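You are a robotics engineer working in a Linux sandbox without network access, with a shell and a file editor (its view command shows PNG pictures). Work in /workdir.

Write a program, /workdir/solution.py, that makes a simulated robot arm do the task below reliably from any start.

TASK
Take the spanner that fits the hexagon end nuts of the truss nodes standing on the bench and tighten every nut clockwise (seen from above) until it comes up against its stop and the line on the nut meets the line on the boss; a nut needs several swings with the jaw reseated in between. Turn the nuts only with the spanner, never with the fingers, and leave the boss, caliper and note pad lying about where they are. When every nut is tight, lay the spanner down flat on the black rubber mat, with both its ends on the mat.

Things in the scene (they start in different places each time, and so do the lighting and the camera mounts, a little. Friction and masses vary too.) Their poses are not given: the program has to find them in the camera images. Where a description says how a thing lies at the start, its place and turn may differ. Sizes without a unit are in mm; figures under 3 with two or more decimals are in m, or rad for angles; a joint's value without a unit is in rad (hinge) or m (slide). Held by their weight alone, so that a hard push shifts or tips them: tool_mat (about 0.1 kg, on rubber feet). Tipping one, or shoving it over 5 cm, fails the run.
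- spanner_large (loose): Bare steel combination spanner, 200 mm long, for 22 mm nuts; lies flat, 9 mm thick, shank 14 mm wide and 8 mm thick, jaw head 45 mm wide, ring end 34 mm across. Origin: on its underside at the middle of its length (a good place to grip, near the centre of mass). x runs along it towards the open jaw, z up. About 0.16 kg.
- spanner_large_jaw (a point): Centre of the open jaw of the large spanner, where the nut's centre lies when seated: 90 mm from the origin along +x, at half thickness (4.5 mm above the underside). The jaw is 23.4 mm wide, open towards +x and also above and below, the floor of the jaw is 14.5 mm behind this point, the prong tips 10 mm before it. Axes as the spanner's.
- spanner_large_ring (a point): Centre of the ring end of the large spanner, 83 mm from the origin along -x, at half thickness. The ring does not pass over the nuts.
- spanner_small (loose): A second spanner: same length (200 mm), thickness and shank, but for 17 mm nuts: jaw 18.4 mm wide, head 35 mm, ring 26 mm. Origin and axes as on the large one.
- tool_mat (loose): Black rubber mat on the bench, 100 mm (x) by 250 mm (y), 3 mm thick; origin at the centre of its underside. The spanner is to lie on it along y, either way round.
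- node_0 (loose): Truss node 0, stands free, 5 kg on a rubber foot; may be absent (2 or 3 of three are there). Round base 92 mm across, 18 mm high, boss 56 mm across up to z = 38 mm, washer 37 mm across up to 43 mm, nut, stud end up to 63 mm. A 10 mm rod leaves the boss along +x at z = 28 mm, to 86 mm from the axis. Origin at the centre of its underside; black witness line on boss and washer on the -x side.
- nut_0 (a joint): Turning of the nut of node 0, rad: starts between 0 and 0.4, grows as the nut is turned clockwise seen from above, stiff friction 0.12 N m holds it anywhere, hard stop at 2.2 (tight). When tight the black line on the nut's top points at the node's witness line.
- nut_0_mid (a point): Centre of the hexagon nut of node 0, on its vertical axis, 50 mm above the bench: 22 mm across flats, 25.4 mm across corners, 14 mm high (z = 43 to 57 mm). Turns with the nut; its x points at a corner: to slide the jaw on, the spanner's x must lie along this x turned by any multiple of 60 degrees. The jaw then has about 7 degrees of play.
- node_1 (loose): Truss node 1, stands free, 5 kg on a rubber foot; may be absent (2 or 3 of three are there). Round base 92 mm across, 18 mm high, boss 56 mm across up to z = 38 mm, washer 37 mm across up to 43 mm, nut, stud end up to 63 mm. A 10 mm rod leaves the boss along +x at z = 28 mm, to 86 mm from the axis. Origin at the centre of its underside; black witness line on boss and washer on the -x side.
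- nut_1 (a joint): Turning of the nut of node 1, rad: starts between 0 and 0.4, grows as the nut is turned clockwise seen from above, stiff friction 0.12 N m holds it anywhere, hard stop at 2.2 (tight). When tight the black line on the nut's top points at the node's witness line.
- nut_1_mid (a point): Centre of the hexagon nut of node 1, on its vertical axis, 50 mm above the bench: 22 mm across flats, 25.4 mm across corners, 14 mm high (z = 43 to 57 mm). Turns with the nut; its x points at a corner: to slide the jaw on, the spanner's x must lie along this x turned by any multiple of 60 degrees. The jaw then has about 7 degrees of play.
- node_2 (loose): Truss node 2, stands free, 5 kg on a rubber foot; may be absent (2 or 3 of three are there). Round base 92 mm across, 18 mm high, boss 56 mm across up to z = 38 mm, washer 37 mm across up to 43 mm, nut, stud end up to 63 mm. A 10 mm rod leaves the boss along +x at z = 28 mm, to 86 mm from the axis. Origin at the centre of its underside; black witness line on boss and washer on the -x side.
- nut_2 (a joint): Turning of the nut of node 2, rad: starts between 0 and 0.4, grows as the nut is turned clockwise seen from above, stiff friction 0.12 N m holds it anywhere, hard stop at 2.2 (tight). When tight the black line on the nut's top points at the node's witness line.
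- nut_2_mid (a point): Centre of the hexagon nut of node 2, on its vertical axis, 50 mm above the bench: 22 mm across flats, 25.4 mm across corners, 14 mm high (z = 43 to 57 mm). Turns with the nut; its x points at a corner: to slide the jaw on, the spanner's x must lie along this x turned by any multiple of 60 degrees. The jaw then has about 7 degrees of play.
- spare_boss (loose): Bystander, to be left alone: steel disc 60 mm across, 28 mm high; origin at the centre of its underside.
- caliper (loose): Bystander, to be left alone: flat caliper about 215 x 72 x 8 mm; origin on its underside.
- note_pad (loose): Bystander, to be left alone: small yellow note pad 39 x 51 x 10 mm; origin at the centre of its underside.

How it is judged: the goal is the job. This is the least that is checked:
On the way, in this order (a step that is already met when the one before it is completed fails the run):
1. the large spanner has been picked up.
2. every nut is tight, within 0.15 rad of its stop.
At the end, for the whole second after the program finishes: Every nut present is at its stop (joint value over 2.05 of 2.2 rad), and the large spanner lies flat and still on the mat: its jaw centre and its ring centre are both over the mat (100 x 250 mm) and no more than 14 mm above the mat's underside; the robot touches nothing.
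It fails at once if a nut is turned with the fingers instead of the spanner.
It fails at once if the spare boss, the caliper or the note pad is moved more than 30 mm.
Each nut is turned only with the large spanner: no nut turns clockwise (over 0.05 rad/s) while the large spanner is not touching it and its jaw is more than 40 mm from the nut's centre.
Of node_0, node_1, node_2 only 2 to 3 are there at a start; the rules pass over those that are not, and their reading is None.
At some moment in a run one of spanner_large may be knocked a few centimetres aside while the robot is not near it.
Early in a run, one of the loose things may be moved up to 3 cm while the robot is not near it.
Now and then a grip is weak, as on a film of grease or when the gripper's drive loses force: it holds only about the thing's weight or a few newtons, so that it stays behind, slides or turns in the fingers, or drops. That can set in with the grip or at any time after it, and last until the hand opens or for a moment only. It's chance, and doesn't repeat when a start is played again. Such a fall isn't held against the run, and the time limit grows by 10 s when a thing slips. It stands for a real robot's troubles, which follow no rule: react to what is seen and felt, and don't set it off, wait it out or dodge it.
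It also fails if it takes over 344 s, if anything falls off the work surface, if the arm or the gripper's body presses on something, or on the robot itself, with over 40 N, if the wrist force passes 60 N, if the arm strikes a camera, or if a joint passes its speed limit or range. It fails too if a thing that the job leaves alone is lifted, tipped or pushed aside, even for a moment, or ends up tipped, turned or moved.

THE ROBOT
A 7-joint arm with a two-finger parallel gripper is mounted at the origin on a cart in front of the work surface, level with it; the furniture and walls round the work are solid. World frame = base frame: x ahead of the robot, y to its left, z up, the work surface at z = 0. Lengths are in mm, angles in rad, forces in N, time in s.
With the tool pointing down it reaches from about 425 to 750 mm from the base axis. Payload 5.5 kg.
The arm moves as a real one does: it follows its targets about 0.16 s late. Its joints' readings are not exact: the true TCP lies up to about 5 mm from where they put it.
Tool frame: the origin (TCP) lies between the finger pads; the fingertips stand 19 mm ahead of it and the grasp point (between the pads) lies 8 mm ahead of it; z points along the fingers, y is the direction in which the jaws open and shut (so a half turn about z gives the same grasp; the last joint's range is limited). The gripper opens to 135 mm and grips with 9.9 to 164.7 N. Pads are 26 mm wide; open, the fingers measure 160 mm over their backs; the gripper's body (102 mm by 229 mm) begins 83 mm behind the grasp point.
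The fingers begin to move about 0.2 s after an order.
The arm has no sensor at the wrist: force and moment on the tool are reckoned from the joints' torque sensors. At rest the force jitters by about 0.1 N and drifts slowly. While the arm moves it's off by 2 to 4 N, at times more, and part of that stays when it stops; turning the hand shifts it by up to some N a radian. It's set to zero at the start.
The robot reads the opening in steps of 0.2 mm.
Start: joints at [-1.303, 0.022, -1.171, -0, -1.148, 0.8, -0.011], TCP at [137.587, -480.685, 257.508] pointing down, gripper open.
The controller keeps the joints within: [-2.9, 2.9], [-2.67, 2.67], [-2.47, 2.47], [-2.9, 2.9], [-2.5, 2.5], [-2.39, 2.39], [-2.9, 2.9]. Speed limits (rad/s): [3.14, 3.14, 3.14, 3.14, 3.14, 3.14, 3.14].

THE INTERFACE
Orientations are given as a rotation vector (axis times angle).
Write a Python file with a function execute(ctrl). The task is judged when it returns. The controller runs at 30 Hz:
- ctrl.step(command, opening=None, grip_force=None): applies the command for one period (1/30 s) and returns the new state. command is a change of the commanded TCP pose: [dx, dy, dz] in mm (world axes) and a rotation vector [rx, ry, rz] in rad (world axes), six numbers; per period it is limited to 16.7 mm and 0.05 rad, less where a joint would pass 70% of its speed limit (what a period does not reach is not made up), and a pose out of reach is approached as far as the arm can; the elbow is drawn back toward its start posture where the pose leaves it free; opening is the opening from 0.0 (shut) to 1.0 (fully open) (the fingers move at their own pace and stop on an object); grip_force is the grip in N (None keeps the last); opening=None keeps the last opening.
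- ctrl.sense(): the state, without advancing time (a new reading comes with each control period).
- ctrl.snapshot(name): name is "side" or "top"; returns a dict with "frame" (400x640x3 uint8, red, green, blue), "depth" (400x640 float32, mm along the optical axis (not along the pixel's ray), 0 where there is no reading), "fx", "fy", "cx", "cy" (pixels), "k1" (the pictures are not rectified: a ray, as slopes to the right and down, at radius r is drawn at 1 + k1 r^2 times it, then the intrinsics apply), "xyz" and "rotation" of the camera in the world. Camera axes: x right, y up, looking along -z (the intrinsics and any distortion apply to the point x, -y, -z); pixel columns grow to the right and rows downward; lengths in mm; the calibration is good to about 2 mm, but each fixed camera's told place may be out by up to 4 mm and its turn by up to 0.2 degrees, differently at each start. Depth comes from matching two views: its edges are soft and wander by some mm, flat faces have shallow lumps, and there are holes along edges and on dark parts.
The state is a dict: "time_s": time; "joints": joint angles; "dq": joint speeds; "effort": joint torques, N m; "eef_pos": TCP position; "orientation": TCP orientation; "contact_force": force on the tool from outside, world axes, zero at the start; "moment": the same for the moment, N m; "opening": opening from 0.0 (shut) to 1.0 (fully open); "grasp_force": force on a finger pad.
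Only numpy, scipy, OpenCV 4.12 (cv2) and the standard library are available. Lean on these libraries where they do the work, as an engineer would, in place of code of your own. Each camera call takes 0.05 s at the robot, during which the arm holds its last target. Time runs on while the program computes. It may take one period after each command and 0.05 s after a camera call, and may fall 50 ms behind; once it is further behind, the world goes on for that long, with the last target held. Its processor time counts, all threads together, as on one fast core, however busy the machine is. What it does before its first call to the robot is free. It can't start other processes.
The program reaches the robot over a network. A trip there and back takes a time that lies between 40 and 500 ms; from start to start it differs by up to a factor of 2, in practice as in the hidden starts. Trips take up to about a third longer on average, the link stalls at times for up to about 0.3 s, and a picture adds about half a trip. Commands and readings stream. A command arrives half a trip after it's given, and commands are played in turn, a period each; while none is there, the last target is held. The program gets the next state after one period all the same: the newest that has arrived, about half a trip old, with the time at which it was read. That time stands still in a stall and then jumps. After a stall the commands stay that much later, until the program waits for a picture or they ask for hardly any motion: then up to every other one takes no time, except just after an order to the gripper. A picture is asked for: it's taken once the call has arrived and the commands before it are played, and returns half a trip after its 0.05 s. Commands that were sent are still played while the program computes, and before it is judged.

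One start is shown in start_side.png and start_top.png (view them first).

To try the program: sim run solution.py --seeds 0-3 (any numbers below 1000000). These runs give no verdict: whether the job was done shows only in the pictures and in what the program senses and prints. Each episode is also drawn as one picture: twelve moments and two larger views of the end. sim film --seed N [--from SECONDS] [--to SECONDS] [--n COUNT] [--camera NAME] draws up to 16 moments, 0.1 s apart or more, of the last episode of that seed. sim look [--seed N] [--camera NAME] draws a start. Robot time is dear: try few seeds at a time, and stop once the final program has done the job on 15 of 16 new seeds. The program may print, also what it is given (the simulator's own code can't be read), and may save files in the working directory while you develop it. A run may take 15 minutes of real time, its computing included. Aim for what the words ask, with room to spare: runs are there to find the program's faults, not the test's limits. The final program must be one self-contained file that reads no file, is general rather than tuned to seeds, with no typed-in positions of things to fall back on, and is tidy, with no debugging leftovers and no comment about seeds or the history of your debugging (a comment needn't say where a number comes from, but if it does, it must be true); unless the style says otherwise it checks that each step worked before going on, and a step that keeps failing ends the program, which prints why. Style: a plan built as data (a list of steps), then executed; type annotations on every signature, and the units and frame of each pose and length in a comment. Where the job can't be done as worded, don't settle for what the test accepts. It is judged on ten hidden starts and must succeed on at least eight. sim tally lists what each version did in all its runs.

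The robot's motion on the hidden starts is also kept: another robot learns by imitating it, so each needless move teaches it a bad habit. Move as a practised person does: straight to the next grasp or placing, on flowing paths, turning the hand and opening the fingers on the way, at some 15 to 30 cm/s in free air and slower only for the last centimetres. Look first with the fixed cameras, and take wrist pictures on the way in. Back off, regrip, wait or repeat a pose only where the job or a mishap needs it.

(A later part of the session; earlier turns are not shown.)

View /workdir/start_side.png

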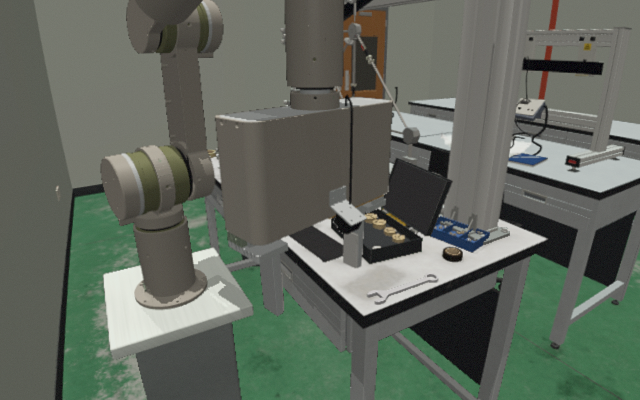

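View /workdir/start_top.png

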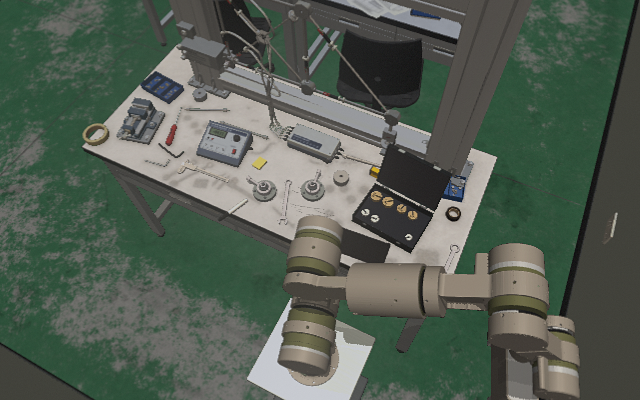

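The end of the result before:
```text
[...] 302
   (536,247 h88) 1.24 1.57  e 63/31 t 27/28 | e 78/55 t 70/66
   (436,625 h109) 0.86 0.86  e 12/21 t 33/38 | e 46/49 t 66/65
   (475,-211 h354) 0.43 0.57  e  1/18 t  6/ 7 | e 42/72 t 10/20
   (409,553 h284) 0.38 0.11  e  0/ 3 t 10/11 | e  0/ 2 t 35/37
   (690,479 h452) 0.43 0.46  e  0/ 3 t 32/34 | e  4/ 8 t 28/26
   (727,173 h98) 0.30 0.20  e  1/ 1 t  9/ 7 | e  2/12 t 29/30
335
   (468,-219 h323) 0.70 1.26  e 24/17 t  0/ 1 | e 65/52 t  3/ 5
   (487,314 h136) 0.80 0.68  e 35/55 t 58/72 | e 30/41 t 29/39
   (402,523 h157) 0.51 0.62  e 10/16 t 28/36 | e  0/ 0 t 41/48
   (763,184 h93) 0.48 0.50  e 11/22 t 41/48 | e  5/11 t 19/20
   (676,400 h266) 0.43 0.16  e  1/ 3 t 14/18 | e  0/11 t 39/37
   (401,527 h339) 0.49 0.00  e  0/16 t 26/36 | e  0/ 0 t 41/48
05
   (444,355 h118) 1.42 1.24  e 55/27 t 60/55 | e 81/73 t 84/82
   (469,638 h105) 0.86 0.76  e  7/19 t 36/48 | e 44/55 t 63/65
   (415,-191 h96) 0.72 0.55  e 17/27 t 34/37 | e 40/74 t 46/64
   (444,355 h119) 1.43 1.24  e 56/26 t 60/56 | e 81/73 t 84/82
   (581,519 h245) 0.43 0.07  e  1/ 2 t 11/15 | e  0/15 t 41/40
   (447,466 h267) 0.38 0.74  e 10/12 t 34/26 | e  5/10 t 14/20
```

```bash
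cd /workdir && cat > /tmp/e10.py <<'P'
from ed import sub
sub('b_vision.py',
'large = joint(slide(v, d[0], LARGE, p, (4, 3)) for','large = sum(slide(v, d[0], LARGE, p, (4, 3)).score for',
'small = max(joint(fit(v, d[0], SMALL, p, (30, 10), 0.025, 1) for','small = max(sum(fit(v, d[0], SMALL, p, (30, 10), 0.025, 1).score for',
'def find_spanners(views: tuple[View, ...]) ->','def find_spanners(views: tuple[View, ...], count: int) ->',
'The things on the bench that look most like the large spanner, the likeliest first.','Up to `count` things on the bench that look most like the large spanner, the likeliest first.',
'open_bench, 8))','open_bench, count))','(45, 20))[:6]','(45, 20))[:count]',
('def find_large_spanner','def find_fallen_spanner'),
'''def find_large_spanner(views: tuple[View, ...], count: int = 8) -> Sighting | None:
    """The spanner lying on the bare bench that is clearly the large one, among `count` candidates."""
    large = []
    for sighting in find_spanners(views, count):
        if sighting.score > 0.65 and sighting.largeness > 1.2:
            return sighting
        if sighting.score > 0.5 and sighting.largeness > 1.08:
            large.append(sighting)
    return max(large, key=lambda s: s.score * (s.largeness - 1), default=None)


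''',
'''    smooth = cv2.GaussianBlur(np.clip(top.height, -20, 90), (0, 0), 2)
''','''    heights = np.where(ndimage.binary_dilation(top.height > 120, iterations=4), 0, top.height)  # without the arm
    smooth = cv2.GaussianBlur(np.clip(heights, -20, 90), (0, 0), 2)
''','rim = cv2.remap(top.height, rim_pixels','rim = cv2.remap(heights, rim_pixels')
s=open('t18.py').read()
s=s.replace("S=list(find_spanners(P));","S=list(find_spanners(P,16));").replace("s.largeness>.97 or s.score>.95","s.largeness>.95").replace("[round(n.score,2) for n in N]","' '.join('%d,%d:%.2f'%(*n.xy,n.score) for n in N)")
open('t18.py','w').write(s)
P
PYTHONPATH=. python3 /tmp/e10.py; OMP_NUM_THREADS=1 python3 t18.py all
```

```text
100 ok  1.5s nodes 539,427:0.76 725,84:0.29 554,289:0.74 540,164:0.68 sw [2, 0, 3, 2] mat -6 (451,287 1.45 1.68) (354,507 0.55 0.96)
101 ok  1.5s nodes 659,168:0.63 468,417:0.62 sw [3, 2] mat -8 (519,317 1.36 1.92)
103 ok  1.5s nodes 501,451:0.62 617,254:0.58 sw [2, 2] mat -1 *(409,-180 0.92 1.81)
200 ok  1.5s nodes 533,432:0.65 545,300:0.70 535,158:0.58 sw [2, 2, 2] mat -4 *(420,297 1.37 1.48) (420,297 1.19 1.20)
201 ok  1.4s nodes 499,322:0.68 534,187:0.70 sw [2, 2] mat -5 *(417,-180 0.93 1.76)
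202 ok  1.5s nodes 716,91:0.31 528,433:0.75 534,309:0.67 595,176:0.73 sw [0, 2, 2, 2] mat -1 *(431,293 0.90 1.74)
203 ok  1.5s nodes 669,169:0.68 535,317:0.62 sw [3, 2] mat -4 (430,313 1.23 1.74)
300 ok  1.6s nodes 610,346:0.75 726,88:0.31 645,181:0.74 452,262:0.67 sw [2, 0, 2, 2] mat -6 *(426,-199 1.00 1.73)
301 ok  1.5s nodes 596,328:0.55 484,413:0.53 538,184:0.46 sw [2, 2, 2] mat -13 *(417,-188 1.17 1.53) (417,-188 1.12 1.46)
302 ok  1.6s nodes 631,269:0.73 465,416:0.65 sw [2, 2] mat -10 *(536,247 1.24 1.63)
303 ok  1.6s nodes 527,462:0.61 670,177:0.71 532,207:0.68 sw [2, 0, 2] mat -1 *(425,284 1.04 1.51)
304 ok  1.5s nodes 624,329:0.71 595,164:0.70 495,312:0.68 sw [2, 2, 2] mat -13 *(428,-188 1.17 1.64)
305 ok  1.4s nodes 571,238:0.70 434,399:0.61 sw [2, 2] mat -11 *(423,-90 0.90 1.72)
306 ok  1.5s nodes 524,428:0.73 578,170:0.73 477,305:0.75 sw [2, 2, 2] mat -5 *(424,-202 0.91 1.89)
307 ok  1.4s nodes 516,477:0.74 660,188:0.64 510,227:0.69 sw [2, 3, 2] mat -6 *(451,355 1.11 1.34)
308 ok  1.6s nodes 645,196:0.69 436,396:0.71 487,175:0.59 sw [2, 2, 2] mat -7 *(499,-235 0.94 1.49)
309 ok  1.4s nodes 565,423:0.71 715,86:0.41 549,303:0.70 561,159:0.69 sw [2, 0, 2, 2] mat -7 *(433,-199 0.99 1.67)
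310 BAD 3.4s nodes 526,437:0.67 536,283:0.61 554,155:0.55 sw [2, 2, 2] mat -5 (417,288 0.61 1.36)
311 ok  1.5s nodes 507,518:0.56 563,384:0.62 615,183:0.53 sw [2, 2, 2] mat -14 *(406,335 0.88 1.52)
312 ok  1.5s nodes 499,497:0.66 699,87:0.37 559,323:0.72 574,197:0.66 sw [2, 0, 2, 2] mat -8 (428,267 1.15 1.68)
313 ok  1.5s nodes 544,468:0.68 587,218:0.68 441,247:0.61 sw [2, 2, 3] mat -3 *(520,-263 0.90 1.40) (367,508 0.64 0.95)
314 ok  1.5s nodes 529,452:0.72 727,88:0.31 586,162:0.71 sw [2, 0, 2] mat -4 *(483,371 1.34 1.29) (484,371 1.18 0.98) (515,329 0.37 0.96)
315 ok  1.5s nodes 627,298:0.73 724,88:0.33 520,384:0.74 sw [2, 0, 2] mat -1 *(434,-162 0.79 1.75)
316 ok  3.4s nodes 627,343:0.47 704,87:0.25 522,447:0.52 594,192:0.44 sw [2, 0, 2, 2] mat -6 (431,-188 0.57 1.29) (463,398 0.33 0.97)
317 ok  1.5s nodes 742,92:0.35 475,432:0.71 583,156:0.65 sw [0, 2, 2] mat -6 *(421,-189 0.88 1.73)
318 ok  1.5s nodes 735,93:0.37 532,425:0.75 588,166:0.74 513,286:0.73 sw [0, 2, 2, 2] mat -6 *(530,-270 1.11 1.67)
319 ok  1.5s nodes 511,506:0.51 586,248:0.62 460,227:0.50 sw [2, 2, 2] mat -2 *(493,401 1.37 1.27) (493,401 1.34 1.21)
320 ok  1.5s nodes 529,445:0.72 572,302:0.72 554,172:0.62 sw [2, 2, 2] mat -5 *(416,286 1.25 1.53)
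321 ok  1.8s nodes 542,313:0.69 455,401:0.71 551,168:0.68 sw [2, 2, 2] mat -12 *(411,-200 0.91 1.50)
322 ok  1.5s nodes 489,436:0.76 616,157:0.74 508,-131:0.47 sw [2, 2, 2] mat -4 *(497,-227 0.82 1.76)
323 ok  1.4s nodes 708,84:0.37 604,222:0.65 464,421:0.63 sw [0, 2, 2] mat -8 *(521,276 1.46 1.86)
324 ok  1.5s nodes 547,467:0.53 632,277:0.53 567,173:0.57 sw [2, 2, 2] mat -9 *(412,-146 1.15 1.64)
325 ok  3.4s nodes 662,174:0.70 512,427:0.66 sw [2, 2] mat -2 *(463,209 1.34 1.13) (463,208 1.15 0.98)
326 ok  1.4s nodes 708,95:0.39 494,486:0.72 584,310:0.71 sw [0, 2, 2] mat -4 *(434,323 1.24 1.48)
327 ok  1.3s nodes 722,84:0.33 496,493:0.69 619,235:0.65 470,256:0.67 sw [0, 2, 2, 2] mat -12 *(525,362 0.94 1.42) (525,361 0.84 1.27)
328 ok  1.5s nodes 479,445:0.73 486,220:0.65 sw [2, 2] mat -1 *(456,350 0.91 1.52)
329 ok  1.5s nodes 559,349:0.78 607,147:0.53 sw [2, 2] mat -4 *(452,317 1.08 1.32) (452,318 1.03 1.26)
330 ok  1.4s nodes 615,375:0.70 529,487:0.60 530,242:0.60 sw [2, 2, 2] mat -3 *(462,316 1.20 1.90)
331 ok  1.4s nodes 605,273:0.71 526,391:0.72 539,162:0.59 sw [2, 2, 2] mat -5 *(406,337 1.16 1.81)
332 ok  1.4s nodes 624,323:0.72 501,393:0.75 588,164:0.75 sw [2, 2, 2] mat -9 *(394,332 1.19 1.59)
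333 ok  1.4s nodes 734,89:0.29 583,202:0.67 432,412:0.68 sw [0, 2, 2] mat -6 *(474,311 1.38 1.44) (483,383 0.27 1.01)
334 ok  1.4s nodes 622,262:0.63 487,317:0.57 sw [2, 2] mat -10 *(419,-147 1.18 1.33) (550,638 0.39 0.97)
335 ok  1.5s nodes 502,472:0.47 449,243:0.36 sw [2, 2] mat -3 *(468,-219 0.70 1.31)
336 ok  1.4s nodes 569,409:0.72 703,89:0.43 581,170:0.69 466,233:0.70 sw [2, 0, 2, 2] mat -6 *(475,-243 0.79 1.75)
337 ok  1.4s nodes 525,427:0.75 555,289:0.73 570,170:0.73 sw [2, 2, 2] mat -11 *(424,-195 1.07 1.61)
338 ok  1.6s nodes 563,406:0.73 553,281:0.69 565,161:0.62 sw [2, 2, 2] mat -7 *(432,-194 0.84 1.94)
339 ok  1.4s nodes 541,335:0.77 493,194:0.58 sw [2, 2] mat -4 *(454,-241 0.82 1.47)
00 ok  1.4s nodes 629,355:0.69 509,507:0.72 sw [2, 2] mat -9 (485,293 0.96 1.64)
01 ok  1.4s nodes 619,334:0.71 535,217:0.66 422,363:0.67 sw [2, 2, 2] mat -13 *(421,-196 1.06 1.61)
02 ok  1.5s nodes 606,176:0.42 499,319:0.55 sw [2, 2] mat -2 *(406,362 1.05 1.63)
03 ok  1.6s nodes 512,422:0.61 535,270:0.62 567,154:0.61 sw [2, 2, 2] mat -7 *(456,-233 0.68 1.41)
04 ok  1.4s nodes 561,408:0.70 626,242:0.74 sw [2, 2] mat -5 *(427,292 1.43 1.37) (427,292 1.24 1.00) (427,291 1.21 0.99)
05 ok  1.5s nodes 510,446:0.58 574,294:0.60 sw [2, 2] mat -8 *(444,355 1.42 1.35) (444,355 1.43 1.35)
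06 ok  1.4s nodes 581,274:0.75 609,151:0.76 sw [2, 3] mat -6 *(433,333 1.51 1.59) (433,334 1.36 1.34)
07 ok  1.4s nodes 709,92:0.39 510,436:0.57 595,169:0.53 537,287:0.53 sw [0, 2, 2, 2] mat -6 *(379,366 1.22 1.67)
08 ok  1.4s nodes 704,88:0.42 568,385:0.59 640,173:0.70 sw [0, 2, 2] mat -5 *(450,271 1.36 1.39) (450,272 1.31 1.32)
09 ok  1.4s nodes 511,498:0.57 664,172:0.65 sw [2, 2] mat -7 *(412,-119 1.07 1.57)
10 ok  1.5s nodes 670,186:0.74 499,515:0.73 530,348:0.69 sw [2, 2, 2] mat -6 (452,275 1.42 1.34) (452,275 1.28 1.06)
11 ok  1.3s nodes 577,391:0.57 590,194:0.48 sw [2, 2] mat -1 *(419,-191 0.83 1.64)
12 ok  1.2s nodes 605,395:0.68 644,152:0.64 sw [2, 2] mat -7 *(422,-191 1.10 1.80) (347,521 0.59 0.96)
13 ok  1.4s nodes 626,341:0.73 493,375:0.73 sw [2, 2] mat -6 *(432,-190 1.11 1.86) (362,518 0.64 0.96)
14 ok  1.4s nodes 654,218:0.70 525,255:0.74 sw [2, 2] mat -4 *(393,331 1.07 1.81)
15 ok  1.3s nodes 526,473:0.71 612,211:0.72 sw [2, 2] mat -6 *(421,-171 0.94 1.68)
```

```bash
cd /workdir && sed -i 's/binary_dilation(top.height > 120, iterations=4)/binary_dilation(top.height > 300, iterations=5)/' parts/b_vision.py && cat > t24.py <<'P'
from t18 import *
def f(fn):
    P=load(fn); N=find_nodes(P[0]); d=P[1].detail(100); o=[]
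    for n in N:
        s=slide(P[1],d,NODE,n,(20,20)); px=P[1].pixels(np.array([[[*s.xy,z] for z in (25,35,48)]])); h=cv2.remap(P[1].points.astype('f4'),px,None,cv2.INTER_LINEAR)[0]
        o.append('%d,%d t%.2f s%.2f h%d d%d'%(*n.xy,n.score,s.score,h[1,2],np.linalg.norm(h[1,:2]-s.xy)))
    return os.path.basename(fn)[1:-4]+'  '+' | '.join(o)
print('\n'.join(Pool(4).map(f,sorted(glob.glob('looks/s???.pkl'))+sorted(glob.glob('d3/s*')))))
P
OMP_NUM_THREADS=1 python3 t24.py; OMP_NUM_THREADS=1 python3 t19.py 308 322 335 313
```

View /workdir/pics/a.png

```text
100  539,427 t0.76 s0.72 h37 d8 | 554,289 t0.74 s0.58 h39 d10 | 540,164 t0.68 s0.58 h41 d15
101  659,168 t0.63 s0.55 h42 d18 | 468,417 t0.62 s0.78 h38 d8
103  501,451 t0.62 s0.72 h41 d19 | 617,254 t0.58 s0.77 h41 d16
200  533,432 t0.65 s0.71 h40 d15 | 545,300 t0.70 s0.63 h39 d12 | 535,158 t0.58 s0.58 h40 d14
201  499,322 t0.68 s0.80 h40 d14 | 534,187 t0.70 s0.61 h42 d16
202  528,433 t0.75 s0.57 h42 d22 | 534,309 t0.67 s0.65 h43 d21 | 595,176 t0.73 s0.54 h41 d14
203  669,169 t0.68 s0.52 h41 d14 | 535,317 t0.62 s0.72 h42 d18
300  610,346 t0.75 s0.81 h43 d22 | 645,181 t0.74 s0.54 h41 d15 | 452,262 t0.67 s0.72 h40 d12
301  596,328 t0.55 s0.51 h39 d11 | 484,413 t0.53 s0.71 h37 d5 | 538,184 t0.46 s0.61 h40 d11
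302  631,269 t0.73 s0.72 h38 d10 | 465,416 t0.65 s0.75 h41 d17
303  527,462 t0.61 s0.72 h41 d19 | 670,177 t0.71 s0.62 h38 d9 | 532,207 t0.68 s0.70 h41 d14
304  624,329 t0.71 s0.61 h42 d18 | 595,164 t0.70 s0.42 h38 d8 | 495,312 t0.68 s0.70 h38 d8
305  571,238 t0.70 s0.71 h41 d17 | 434,399 t0.61 s0.77 h37 d7
306  524,428 t0.73 s0.55 h39 d13 | 578,170 t0.73 s0.43 h40 d11 | 477,305 t0.75 s0.65 h40 d12
307  516,477 t0.74 s0.56 h43 d24 | 660,188 t0.64 s0.57 h42 d18 | 510,227 t0.69 s0.63 h39 d10
308  645,196 t0.69 s0.45 h41 d17 | 436,396 t0.71 s0.80 h37 d8 | 487,175 t0.59 s0.71 h38 d7
309  565,423 t0.71 s0.42 h39 d14 | 549,303 t0.70 s0.72 h40 d14 | 561,159 t0.69 s0.55 h40 d13
310  526,437 t0.67 s0.68 h41 d17 | 536,283 t0.61 s0.58 h40 d14 | 554,155 t0.55 s0.31 h44 d21
311  507,518 t0.56 s0.43 h38 d11 | 563,384 t0.62 s0.62 h39 d13 | 615,183 t0.53 s0.34 h39 d12
312  699,87 t0.37 s0.19 h-1 d88 | 499,497 t0.66 s0.66 h33 d3 | 559,323 t0.72 s0.79 h38 d10 | 574,197 t0.66 s0.59 h39 d11
313  544,468 t0.68 s0.72 h40 d15 | 587,218 t0.68 s0.74 h40 d12 | 441,247 t0.61 s0.75 h41 d15
314  529,452 t0.72 s0.68 h41 d17 | 586,162 t0.71 s0.56 h39 d10
315  627,298 t0.73 s0.72 h41 d17 | 520,384 t0.74 s0.78 h41 d17
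316  627,343 t0.47 s0.36 h38 d9 | 704,87 t0.24 s0.13 h5 d72 | 522,447 t0.52 s0.57 h38 d9 | 594,192 t0.44 s0.40 h37 d7
317  475,432 t0.71 s0.80 h41 d17 | 583,156 t0.65 s0.51 h39 d10
318  532,425 t0.75 s0.50 h39 d11 | 588,166 t0.74 s0.41 h41 d14 | 513,286 t0.73 s0.67 h40 d14
319  511,506 t0.51 s0.69 h42 d22 | 586,248 t0.62 s0.72 h40 d13 | 460,227 t0.50 s0.68 h41 d15
320  529,445 t0.72 s0.73 h38 d10 | 572,302 t0.72 s0.53 h39 d12 | 554,172 t0.62 s0.35 h37 d6
321  542,313 t0.69 s0.74 h39 d12 | 455,401 t0.71 s0.75 h37 d7 | 551,168 t0.68 s0.48 h37 d6
322  489,436 t0.76 s0.80 h42 d22 | 616,157 t0.74 s0.60 h40 d12 | 508,-131 t0.47 s0.15 h14 d37
323  604,222 t0.65 s0.55 h40 d13 | 464,421 t0.63 s0.72 h40 d14
324  547,467 t0.53 s0.73 h40 d15 | 632,277 t0.53 s0.39 h42 d20 | 567,173 t0.57 s0.53 h40 d14
325  662,174 t0.70 s0.39 h39 d12 | 512,427 t0.66 s0.77 h38 d10
326  707,93 t0.36 s0.20 h-1 d88 | 494,486 t0.72 s0.64 h39 d13 | 584,310 t0.71 s0.76 h42 d19
327  496,493 t0.69 s0.70 h38 d8 | 619,235 t0.65 s0.73 h39 d11 | 470,256 t0.67 s0.73 h40 d13
328  479,445 t0.73 s0.77 h40 d16 | 486,220 t0.65 s0.73 h38 d9
329  559,349 t0.78 s0.80 h38 d10 | 607,147 t0.53 s0.24 h45 d24
330  615,375 t0.70 s0.55 h39 d12 | 529,487 t0.60 s0.60 h37 d7 | 530,242 t0.60 s0.74 h42 d18
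331  605,273 t0.71 s0.52 h40 d14 | 526,391 t0.72 s0.79 h41 d17 | 539,162 t0.59 s0.51 h40 d13
332  624,323 t0.72 s0.59 h38 d9 | 501,393 t0.75 s0.74 h41 d15 | 588,164 t0.75 s0.54 h38 d8
333  583,202 t0.67 s0.62 h39 d11 | 432,412 t0.68 s0.74 h38 d9
334  622,262 t0.63 s0.60 h38 d9 | 487,317 t0.57 s0.65 h41 d17
335  502,472 t0.47 s0.40 h38 d9 | 449,243 t0.36 s0.28 h41 d16
336  569,409 t0.72 s0.69 h38 d11 | 703,89 t0.43 s0.23 h10 d59 | 581,170 t0.69 s0.35 h41 d15 | 466,233 t0.70 s0.64 h40 d14
337  525,427 t0.75 s0.69 h39 d12 | 555,289 t0.73 s0.64 h39 d13 | 570,170 t0.73 s0.45 h38 d9
338  563,406 t0.73 s0.57 h40 d15 | 553,281 t0.69 s0.64 h41 d15 | 565,161 t0.62 s0.47 h42 d17
339  541,335 t0.77 s0.58 h40 d13 | 493,194 t0.58 s0.69 h41 d16
00  629,355 t0.69 s0.72 h39 d14 | 509,507 t0.72 s0.61 h40 d17
01  619,334 t0.71 s0.45 h40 d14 | 535,217 t0.66 s0.64 h39 d10 | 422,363 t0.67 s0.75 h41 d17
02  606,176 t0.42 s0.51 h39 d10 | 499,319 t0.55 s0.69 h41 d15
03  512,422 t0.61 s0.68 h38 d8 | 535,270 t0.62 s0.69 h39 d11 | 567,154 t0.61 s0.52 h39 d11
04  561,408 t0.70 s0.74 h42 d21 | 626,242 t0.74 s0.65 h41 d15
05  707,87 t0.35 s0.17 h18 d40 | 510,446 t0.58 s0.79 h41 d19 | 574,294 t0.60 s0.74 h40 d15
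06  581,274 t0.75 s0.79 h40 d14 | 609,151 t0.76 s0.51 h40 d14
07  510,436 t0.57 s0.74 h40 d15 | 595,169 t0.53 s0.53 h39 d10 | 537,287 t0.53 s0.67 h40 d15
08  728,91 t0.33 s0.08 h68 d81 | 568,385 t0.59 s0.77 h40 d15 | 640,173 t0.70 s0.39 h40 d14
09  511,498 t0.57 s0.61 h41 d18 | 664,172 t0.65 s0.46 h40 d13
10  670,186 t0.74 s0.27 h38 d9 | 499,515 t0.73 s0.60 h38 d9 | 530,348 t0.69 s0.75 h39 d11
11  577,391 t0.57 s0.56 h40 d14 | 590,194 t0.48 s0.31 h41 d15
12  605,395 t0.68 s0.75 h40 d16 | 644,152 t0.64 s0.34 h42 d18
13  626,341 t0.73 s0.66 h41 d17 | 493,375 t0.73 s0.79 h40 d15
14  654,218 t0.70 s0.56 h39 d11 | 525,255 t0.74 s0.65 h39 d10
15  526,473 t0.71 s0.70 h41 d17 | 612,211 t0.72 s0.58 h40 d13
```

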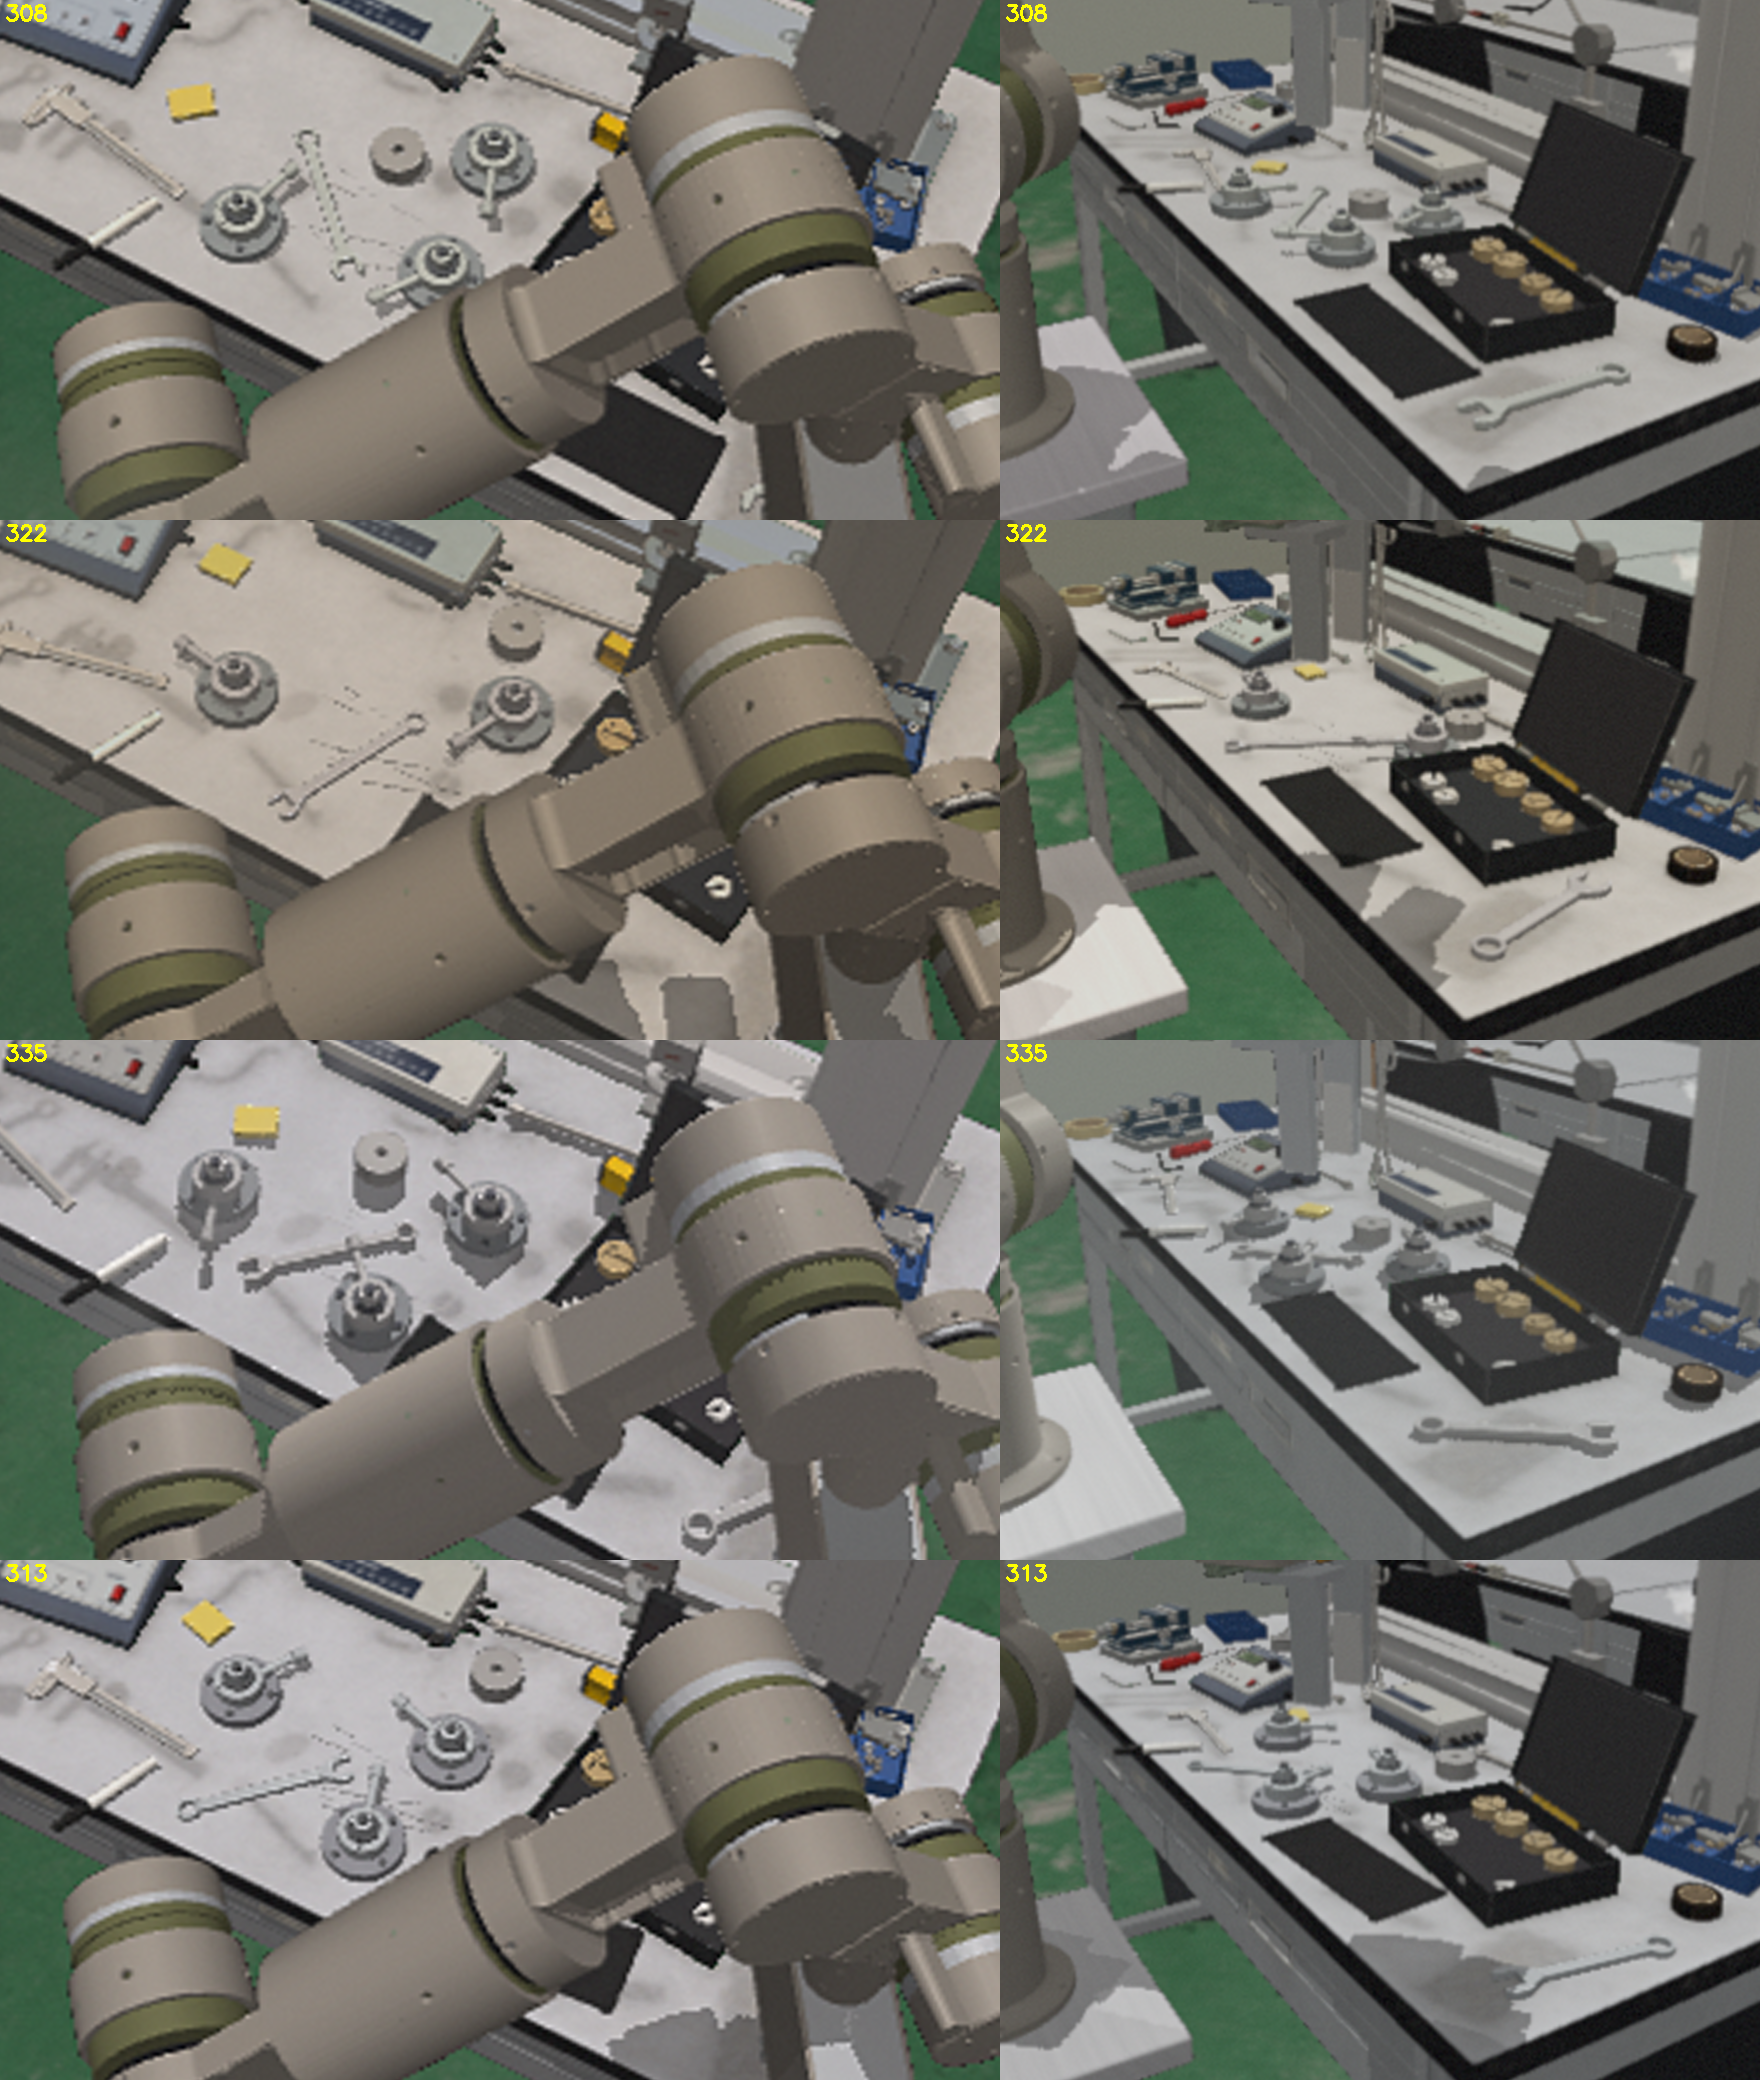

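```bash
cd /workdir && cat > t25.py <<'P'
from t18 import *
def towers(v):
    heights = np.where(ndimage.binary_dilation(v.height > 300, iterations=5), 0, v.height)
    smooth = cv2.GaussianBlur(np.clip(heights, -20, 90), (0, 0), 2)
    around = ndimage.percentile_filter(smooth[::4, ::4], 30, 9).repeat(4, 0).repeat(4, 1)
    peaks = (smooth == ndimage.maximum_filter(smooth, 11)) & (smooth - around > 24) & (smooth < 75) & (around < 20)& on_bench(v.points[..., :2])
    return v.points[peaks]
def f(fn):
    P=load(fn); o=[]; D=[v.detail(100) for v in P]; done=[]
    for k,v in enumerate(P):
      for p in towers(v):
        b=[slide(u,d,NODE_BODY,Pose(p[:2],0.),(26,26)) for u,d in zip(P,D)]
        if any(np.linalg.norm(b[1].xy-q[0])<8 and q[1]==k for q in done): continue
        done.append((b[1].xy,k)); r=[]
        for u,q in zip(P,b):
            ray=q.xy-u.eye[:2]; l=turned(ray/np.linalg.norm(ray),np.pi/2)
            pr=np.array([[*q.xy,35],[*q.xy,50],[*(q.xy+36*l),52],[*(q.xy-36*l),52],[*q.xy,95]])
            h=cv2.remap(cv2.medianBlur(u.height,3),u.pixels(pr[None]),None,cv2.INTER_LINEAR)[0]; r.append(h)
        if r[1][1]>25 and r[1][0]>20 and b[0].score+b[1].score>.25: o.append((k,*b[0].xy,p[2],b[0].score,b[1].score,np.linalg.norm(b[0].xy-b[1].xy),*r[0],*r[1],fn))
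    return o
R=sum(Pool(4).map(f,sorted(glob.glob('looks/s???.pkl'))+sorted(glob.glob('d3/s*'))),[])
pickle.dump(R,open('/tmp/R.pkl','wb'))
good=[r for r in R if r[4]>.45 and r[5]>.45]
A=np.array([r[3:-1] for r in good if r[0]==0]); print(len(A),sum(r[0] for r in good)); np.set_printoptions(suppress=True,linewidth=200,precision=2); print(A.min(0));print(np.median(A,0));print(A.max(0))
for r in sorted((r for r in R if r not in good),key=lambda r:-r[4]-r[5]): print(r[-1][-7:-4],'c%d %d,%d pk%d t%.2f s%.2f d%d  top %d %d %d %d %d  side %d %d %d %d %d'%r[:-1])
P
OMP_NUM_THREADS=1 python3 t25.py | head -150
```

```text
124 125
[ 39.63   0.45   0.46   1.74  37.16  39.73  -6.2   -6.48  -8.58  33.68  42.66  -8.21 -10.02  -8.28]
[52.82  0.62  0.65  8.1  46.88 50.82 12.22 10.19  3.69 40.12 48.89  1.13  2.65 24.7 ]
[ 64.3    0.75   0.79  22.35  56.05  59.26  31.02  32.98  24.41  43.38  56.19  23.22 308.1  339.79]
324 c1 547,467 pk46 t0.44 s0.75 d7  top 39 46 10 12 10  side 39 48 7 -4 46
306 c1 578,170 pk46 t0.74 s0.44 d8  top 43 41 9 3 6  side 39 49 -5 -7 0
306 c0 578,170 pk37 t0.73 s0.44 d8  top 43 41 9 3 6  side 40 49 -5 -7 0
324 c0 547,467 pk47 t0.43 s0.73 d6  top 40 47 10 12 10  side 39 48 7 -5 46
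319 c1 460,227 pk48 t0.44 s0.72 d6  top 52 55 21 10 12  side 41 50 3 -1 0
318 c0 588,166 pk49 t0.72 s0.42 d4  top 46 51 15 10 3  side 41 52 -2 20 15
318 c1 588,166 pk51 t0.71 s0.42 d4  top 46 50 15 10 3  side 41 53 -2 20 15
318 c1 532,425 pk46 t0.66 s0.42 d4  top 43 45 6 3 -2  side 39 49 9 0 330
318 c0 531,425 pk45 t0.65 s0.43 d4  top 43 45 6 3 -2  side 39 49 10 0 330
319 c1 511,505 pk50 t0.44 s0.62 d7  top 42 50 5 9 -2  side 41 50 13 8 40
s02 c1 499,318 pk48 t0.44 s0.62 d6  top 48 56 13 19 23  side 40 50 -3 2 10
s02 c0 499,319 pk55 t0.44 s0.61 d6  top 48 56 13 18 23  side 40 50 -3 2 10
319 c0 511,506 pk56 t0.44 s0.61 d7  top 42 51 5 8 -2  side 42 50 13 8 40
301 c0 484,413 pk48 t0.42 s0.63 d8  top 34 43 21 4 12  side 36 44 0 5 25
301 c1 484,413 pk41 t0.41 s0.63 d8  top 34 43 21 4 12  side 36 44 0 5 25
s08 c0 639,173 pk45 t0.66 s0.37 d8  top 45 45 13 16 7  side 40 48 -1 -3 45
337 c0 570,170 pk47 t0.65 s0.37 d14  top 42 40 17 5 0  side 39 48 16 1 2
337 c1 569,170 pk48 t0.64 s0.37 d14  top 42 40 17 5 0  side 39 48 15 1 2
s08 c1 639,173 pk48 t0.65 s0.37 d8  top 45 45 13 15 7  side 40 48 -1 -3 45
309 c1 565,423 pk43 t0.63 s0.38 d7  top 46 52 16 2 8  side 40 45 1 -1 36
309 c0 565,423 pk56 t0.62 s0.38 d8  top 46 52 16 2 8  side 40 45 1 -1 36
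s10 c1 670,186 pk47 t0.74 s0.25 d4  top 47 49 13 7 2  side 37 45 6 19 48
s01 c1 619,333 pk43 t0.60 s0.39 d14  top 43 48 4 0 2  side 39 45 1 10 12
s10 c0 670,186 pk52 t0.74 s0.25 d4  top 47 49 13 7 2  side 37 45 7 19 48
321 c1 551,168 pk44 t0.58 s0.41 d18  top 56 58 8 31 13  side 38 47 10 -4 -3
308 c0 645,196 pk50 t0.62 s0.35 d4  top 49 48 9 3 1  side 41 49 -5 6 51
s01 c0 619,334 pk45 t0.60 s0.38 d14  top 43 48 4 0 2  side 39 45 1 11 12
304 c1 594,164 pk48 t0.62 s0.35 d10  top 38 43 3 20 19  side 39 50 14 20 12
308 c1 645,196 pk52 t0.61 s0.36 d5  top 49 48 9 3 1  side 40 49 -6 6 51
329 c0 607,147 pk48 t0.53 s0.43 d10  top 40 48 23 9 18  side 40 39 -4 15 35
304 c0 594,164 pk51 t0.61 s0.35 d10  top 38 43 3 20 19  side 39 50 14 20 12
321 c0 551,168 pk52 t0.56 s0.40 d19  top 56 59 8 31 13  side 38 47 10 -4 -3
s09 c1 663,172 pk49 t0.57 s0.39 d10  top 47 54 4 14 8  side 40 49 1 0 49
329 c1 607,147 pk45 t0.53 s0.43 d9  top 40 48 22 9 17  side 40 38 -4 16 34
s09 c0 664,172 pk54 t0.57 s0.39 d11  top 47 54 4 13 8  side 40 48 1 0 49
325 c1 662,174 pk47 t0.61 s0.34 d3  top 46 52 7 6 5  side 38 49 2 3 49
325 c0 661,174 pk51 t0.60 s0.35 d4  top 46 52 7 6 5  side 38 49 2 3 49
s07 c1 595,169 pk50 t0.45 s0.49 d9  top 42 49 15 17 13  side 38 50 0 21 21
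320 c0 677,226 pk28 t0.64 s0.29 d30  top 29 28 -1 10 8  side 22 34 14 30 52
s12 c0 644,152 pk50 t0.52 s0.41 d4  top 47 51 6 10 10  side 41 52 -2 -2 40
s07 c0 595,169 pk49 t0.44 s0.49 d9  top 42 49 15 17 12  side 39 50 0 21 21
301 c1 596,328 pk45 t0.43 s0.50 d9  top 42 46 25 6 9  side 39 46 3 -1 -3
320 c0 553,172 pk56 t0.60 s0.32 d2  top 44 49 8 17 14  side 39 49 15 23 -8
301 c0 596,328 pk47 t0.43 s0.50 d8  top 41 46 25 6 9  side 39 46 3 -1 -3
320 c1 553,171 pk49 t0.59 s0.32 d2  top 44 49 9 17 15  side 39 49 15 23 -8
301 c0 538,184 pk55 t0.39 s0.52 d7  top 43 48 17 10 -3  side 39 49 4 0 16
301 c1 538,184 pk49 t0.38 s0.52 d8  top 43 48 17 10 -3  side 39 49 4 0 17
311 c0 507,518 pk57 t0.52 s0.38 d12  top 45 46 0 -7 0  side 39 48 0 13 39
316 c0 594,192 pk49 t0.47 s0.43 d2  top 44 45 12 3 0  side 38 43 18 -2 20
316 c1 594,192 pk45 t0.47 s0.43 d2  top 44 45 12 3 0  side 37 43 18 -2 20
311 c1 507,518 pk49 t0.51 s0.38 d13  top 45 47 0 -7 0  side 39 47 0 13 39
319 c0 678,236 pk28 t0.61 s0.27 d38  top 28 28 7 -3 17  side 27 41 29 37 48
336 c1 581,170 pk45 t0.61 s0.27 d7  top 49 52 11 20 2  side 40 46 0 1 8
336 c0 581,170 pk47 t0.60 s0.27 d6  top 49 52 11 21 2  side 40 46 0 1 8
318 c0 673,220 pk22 t0.62 s0.23 d47  top 21 22 0 0 1  side 24 35 34 21 57
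310 c1 554,155 pk50 t0.51 s0.31 d7  top 47 49 12 15 8  side 44 52 10 0 -3
310 c0 554,155 pk49 t0.51 s0.31 d6  top 47 49 12 15 9  side 44 52 9 0 -3
s02 c1 606,177 pk45 t0.34 s0.47 d8  top 50 53 17 21 9  side 39 48 0 -1 23
s02 c0 606,177 pk52 t0.34 s0.47 d7  top 50 53 18 21 9  side 39 47 0 -1 22
316 c0 689,186 pk27 t0.56 s0.24 d28  top 26 25 5 2 5  side 25 26 6 4 44
324 c0 631,276 pk48 t0.43 s0.35 d6  top 46 44 -8 5 0  side 42 50 0 24 46
316 c1 626,343 pk48 t0.43 s0.35 d2  top 43 49 14 5 4  side 38 48 -3 15 7
316 c0 626,343 pk41 t0.43 s0.35 d2  top 43 49 14 5 4  side 38 48 -3 16 8
324 c1 631,277 pk47 t0.43 s0.35 d6  top 46 44 -8 5 0  side 42 50 0 24 46
310 c0 680,219 pk26 t0.49 s0.28 d38  top 21 20 1 -3 0  side 21 35 25 30 54
311 c1 614,183 pk46 t0.45 s0.31 d13  top 46 52 9 17 22  side 39 46 -4 19 25
311 c0 614,183 pk60 t0.44 s0.31 d13  top 46 52 9 17 22  side 39 45 -4 18 25
333 c0 674,212 pk27 t0.50 s0.22 d32  top 32 30 10 8 4  side 23 31 33 25 52
329 c1 505,-129 pk35 t0.35 s0.37 d39  top 22 30 21 810 280  side 27 35 32 31 15
317 c0 686,221 pk32 t0.54 s0.15 d27  top 27 24 11 -1 9  side 21 33 32 30 52
335 c1 502,472 pk43 t0.35 s0.31 d11  top 44 47 7 -1 -1  side 37 44 0 -1 37
335 c0 501,472 pk50 t0.35 s0.31 d9  top 44 47 7 -1 0  side 38 44 0 -1 37
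s11 c0 590,194 pk58 t0.38 s0.26 d16  top 39 46 22 9 9  side 41 51 20 0 24
s11 c1 590,194 pk52 t0.37 s0.26 d17  top 39 46 22 9 9  side 41 51 20 0 24
315 c1 502,-128 pk38 t0.26 s0.34 d36  top 18 31 726 848 820  side 24 34 28 28 14
305 c0 722,292 pk56 t0.24 s0.35 d41  top 37 50 33 20 53  side 42 51 39 51 43
317 c1 541,52 pk37 t0.34 s0.25 d47  top 58 56 44 710 15  side 30 31 7 8 6
335 c1 450,243 pk50 t0.35 s0.23 d6  top 49 48 16 5 14  side 40 49 2 6 9
s05 c0 701,87 pk39 t0.48 s0.09 d44  top 16 23 0 499 28  side 41 32 8 84 12
329 c1 753,357 pk60 t0.26 s0.31 d19  top 53 54 61 48 57  side 54 55 56 58 43
306 c0 761,316 pk56 t0.22 s0.35 d5  top 48 47 42 47 40  side 51 55 49 45 44
335 c0 450,243 pk57 t0.34 s0.22 d6  top 49 48 16 5 14  side 40 49 2 4 8
s12 c1 477,-146 pk36 t0.08 s0.49 d20  top 39 248 18 811 827  side 27 34 32 32 14
336 c0 623,40 pk42 t0.29 s0.27 d24  top 31 39 19 800 706  side 26 35 5 44 1
100 c1 754,353 pk54 t0.24 s0.30 d15  top 54 53 50 55 30  side 50 51 52 51 43
335 c1 619,190 pk46 t0.25 s0.29 d8  top 43 46 9 3 0  side 41 48 1 4 32
335 c0 620,191 pk48 t0.25 s0.29 d9  top 43 46 9 3 0  side 41 48 1 4 32
100 c0 706,284 pk56 t0.24 s0.29 d63  top 35 44 17 16 57  side 51 51 53 53 47
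314 c0 755,359 pk59 t0.24 s0.29 d34  top 54 51 55 43 51  side 57 55 53 57 46
310 c1 509,-131 pk40 t0.30 s0.22 d34  top 14 17 55 302 60  side 27 33 34 32 12
s05 c0 731,294 pk50 t0.24 s0.24 d38  top 60 59 56 28 54  side 32 47 29 48 55
332 c0 727,343 pk60 t0.19 s0.29 d21  top 54 56 52 54 55  side 51 51 50 50 38
332 c0 756,311 pk55 t0.24 s0.25 d36  top 53 54 57 57 53  side 45 45 50 40 67
322 c0 731,340 pk63 t0.19 s0.29 d4  top 53 52 49 55 52  side 46 55 43 54 44
309 c1 741,375 pk55 t0.18 s0.30 d19  top 54 60 54 57 54  side 50 50 54 54 46
103 c0 734,305 pk67 t0.26 s0.22 d32  top 57 60 57 27 59  side 46 49 49 49 37
s04 c0 737,300 pk58 t0.22 s0.25 d28  top 53 56 51 34 52  side 52 59 55 52 42
333 c0 750,366 pk61 t0.17 s0.30 d1  top 50 50 57 54 44  side 50 51 51 55 42
s09 c0 741,297 pk58 t0.23 s0.24 d42  top 45 49 51 23 55  side 51 49 53 48 49
303 c0 632,39 pk32 t0.34 s0.12 d30  top 29 35 25 796 497  side 26 31 22 50 0
337 c0 760,314 pk59 t0.23 s0.23 d17  top 51 48 49 43 50  side 50 50 53 37 63
310 c1 759,370 pk54 t0.21 s0.26 d14  top 48 47 49 52 34  side 51 53 54 55 44
s05 c0 738,407 pk58 t0.14 s0.32 d54  top 53 55 52 52 52  side 44 51 45 47 40
314 c0 627,46 pk28 t0.34 s0.12 d35  top 27 28 5 769 30  side 28 38 28 53 3
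s15 c1 757,448 pk50 t0.16 s0.30 d55  top 55 54 34 51 46  side 47 46 51 31 52
330 c1 748,412 pk55 t0.15 s0.31 d28  top 49 50 50 52 52  side 53 51 55 53 45
335 c0 759,346 pk50 t0.24 s0.21 d30  top 51 52 46 51 51  side 50 52 52 49 43
308 c1 727,383 pk53 t0.15 s0.30 d25  top 53 56 54 55 58  side 50 50 52 54 40
325 c0 755,358 pk55 t0.24 s0.21 d13  top 55 51 48 50 44  side 50 48 48 47 45
312 c0 716,286 pk57 t0.25 s0.20 d58  top 48 57 41 19 58  side 49 54 55 51 40
326 c0 734,366 pk54 t0.19 s0.26 d10  top 48 48 54 46 44  side 38 50 37 54 24
313 c1 461,-168 pk39 t0.08 s0.36 d30  top -5 1 0 494 706  side 29 25 32 30 12
317 c0 761,316 pk66 t0.24 s0.20 d18  top 56 53 49 55 54  side 52 53 53 44 55
200 c0 745,411 pk53 t0.15 s0.29 d26  top 54 50 50 50 53  side 54 55 51 40 46
301 c0 725,383 pk56 t0.18 s0.25 d30  top 47 52 46 46 53  side 53 53 52 56 41
313 c1 733,398 pk58 t0.17 s0.26 d20  top 52 55 45 55 59  side 46 46 56 53 39
336 c1 727,373 pk59 t0.16 s0.27 d25  top 43 47 33 52 50  side 52 50 56 49 41
318 c0 704,295 pk54 t0.17 s0.26 d31  top 38 47 35 32 50  side 26 37 18 38 53
s02 c1 473,-152 pk34 t0.01 s0.41 d22  top 18 87 13 767 670  side 27 28 30 31 13
336 c0 734,448 pk54 t0.16 s0.25 d62  top 46 50 30 51 46  side 50 49 57 39 52
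323 c0 736,290 pk55 t0.21 s0.20 d36  top 56 59 45 27 57  side 52 54 54 49 46
319 c0 727,350 pk51 t0.15 s0.26 d40  top 47 55 46 48 53  side 54 56 54 50 43
s08 c1 730,436 pk53 t0.20 s0.21 d57  top 53 49 36 54 52  side 53 52 53 40 46
334 c0 763,404 pk60 t0.14 s0.28 d12  top 55 56 60 55 59  side 54 50 57 49 47
307 c0 764,450 pk57 t0.15 s0.26 d54  top 52 54 40 52 54  side 57 54 54 50 49
s04 c0 740,436 pk52 t0.20 s0.21 d23  top 48 50 50 52 44  side 51 49 53 51 44
s11 c0 715,91 pk27 t0.28 s0.13 d3  top 25 35 5 823 13  side 46 62 0 75 48
s01 c1 483,-134 pk35 t0.02 s0.38 d37  top 59 156 26 836 806  side 26 28 32 29 15
s10 c1 761,448 pk54 t0.16 s0.24 d50  top 55 58 42 51 44  side 49 49 53 43 46
317 c0 761,445 pk53 t0.16 s0.25 d54  top 52 53 42 50 49  side 54 55 51 52 49
310 c0 610,51 pk37 t0.16 s0.24 d41  top 34 33 24 61 35  side 31 34 0 42 0
326 c1 734,371 pk53 t0.13 s0.27 d26  top 50 48 54 46 44  side 49 48 53 57 42
s08 c0 734,432 pk55 t0.17 s0.23 d58  top 53 51 40 54 52  side 53 52 53 47 42
318 c1 721,380 pk62 t0.14 s0.26 d33  top 54 51 43 46 49  side 56 56 57 55 42
s01 c0 736,304 pk60 t0.20 s0.19 d26  top 55 55 46 38 55  side 43 50 38 54 48
202 c1 519,-131 pk40 t0.03 s0.37 d35  top 696 829 761 860 846  side 27 37 33 31 9
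320 c0 746,445 pk54 t0.18 s0.21 d20  top 54 56 39 51 53  side 49 45 48 47 40
303 c0 751,439 pk53 t0.18 s0.21 d22  top 46 46 45 46 48  side 41 51 23 52 18
s10 c1 534,79 pk33 t0.24 s0.15 d14  top 39 20 4 762 16  side 26 30 10 32 2
310 c0 706,449 pk64 t0.18 s0.21 d53  top 32 42 -3 53 58  side 54 54 44 50 40
312 c0 767,446 pk65 t0.17 s0.22 d11  top 58 58 33 48 40  side 52 44 34 53 38
308 c0 654,646 pk71 t0.19 s0.19 d16  top 62 65 67 28 26  side 55 64 54 337 164
s05 c0 740,418 pk54 t0.15 s0.24 d18  top 56 53 51 52 53  side 43 52 30 55 19
320 c0 612,53 pk22 t0.19 s0.20 d24  top 53 57 15 825 782  side 30 27 -5 34 2
304 c1 727,391 pk55 t0.14 s0.24 d24  top 54 57 41 60 56  side 49 47 52 49 37
331 c0 729,385 pk60 t0.14 s0.24 d25  top 53 56 50 47 57  side 54 53 52 57 46
```

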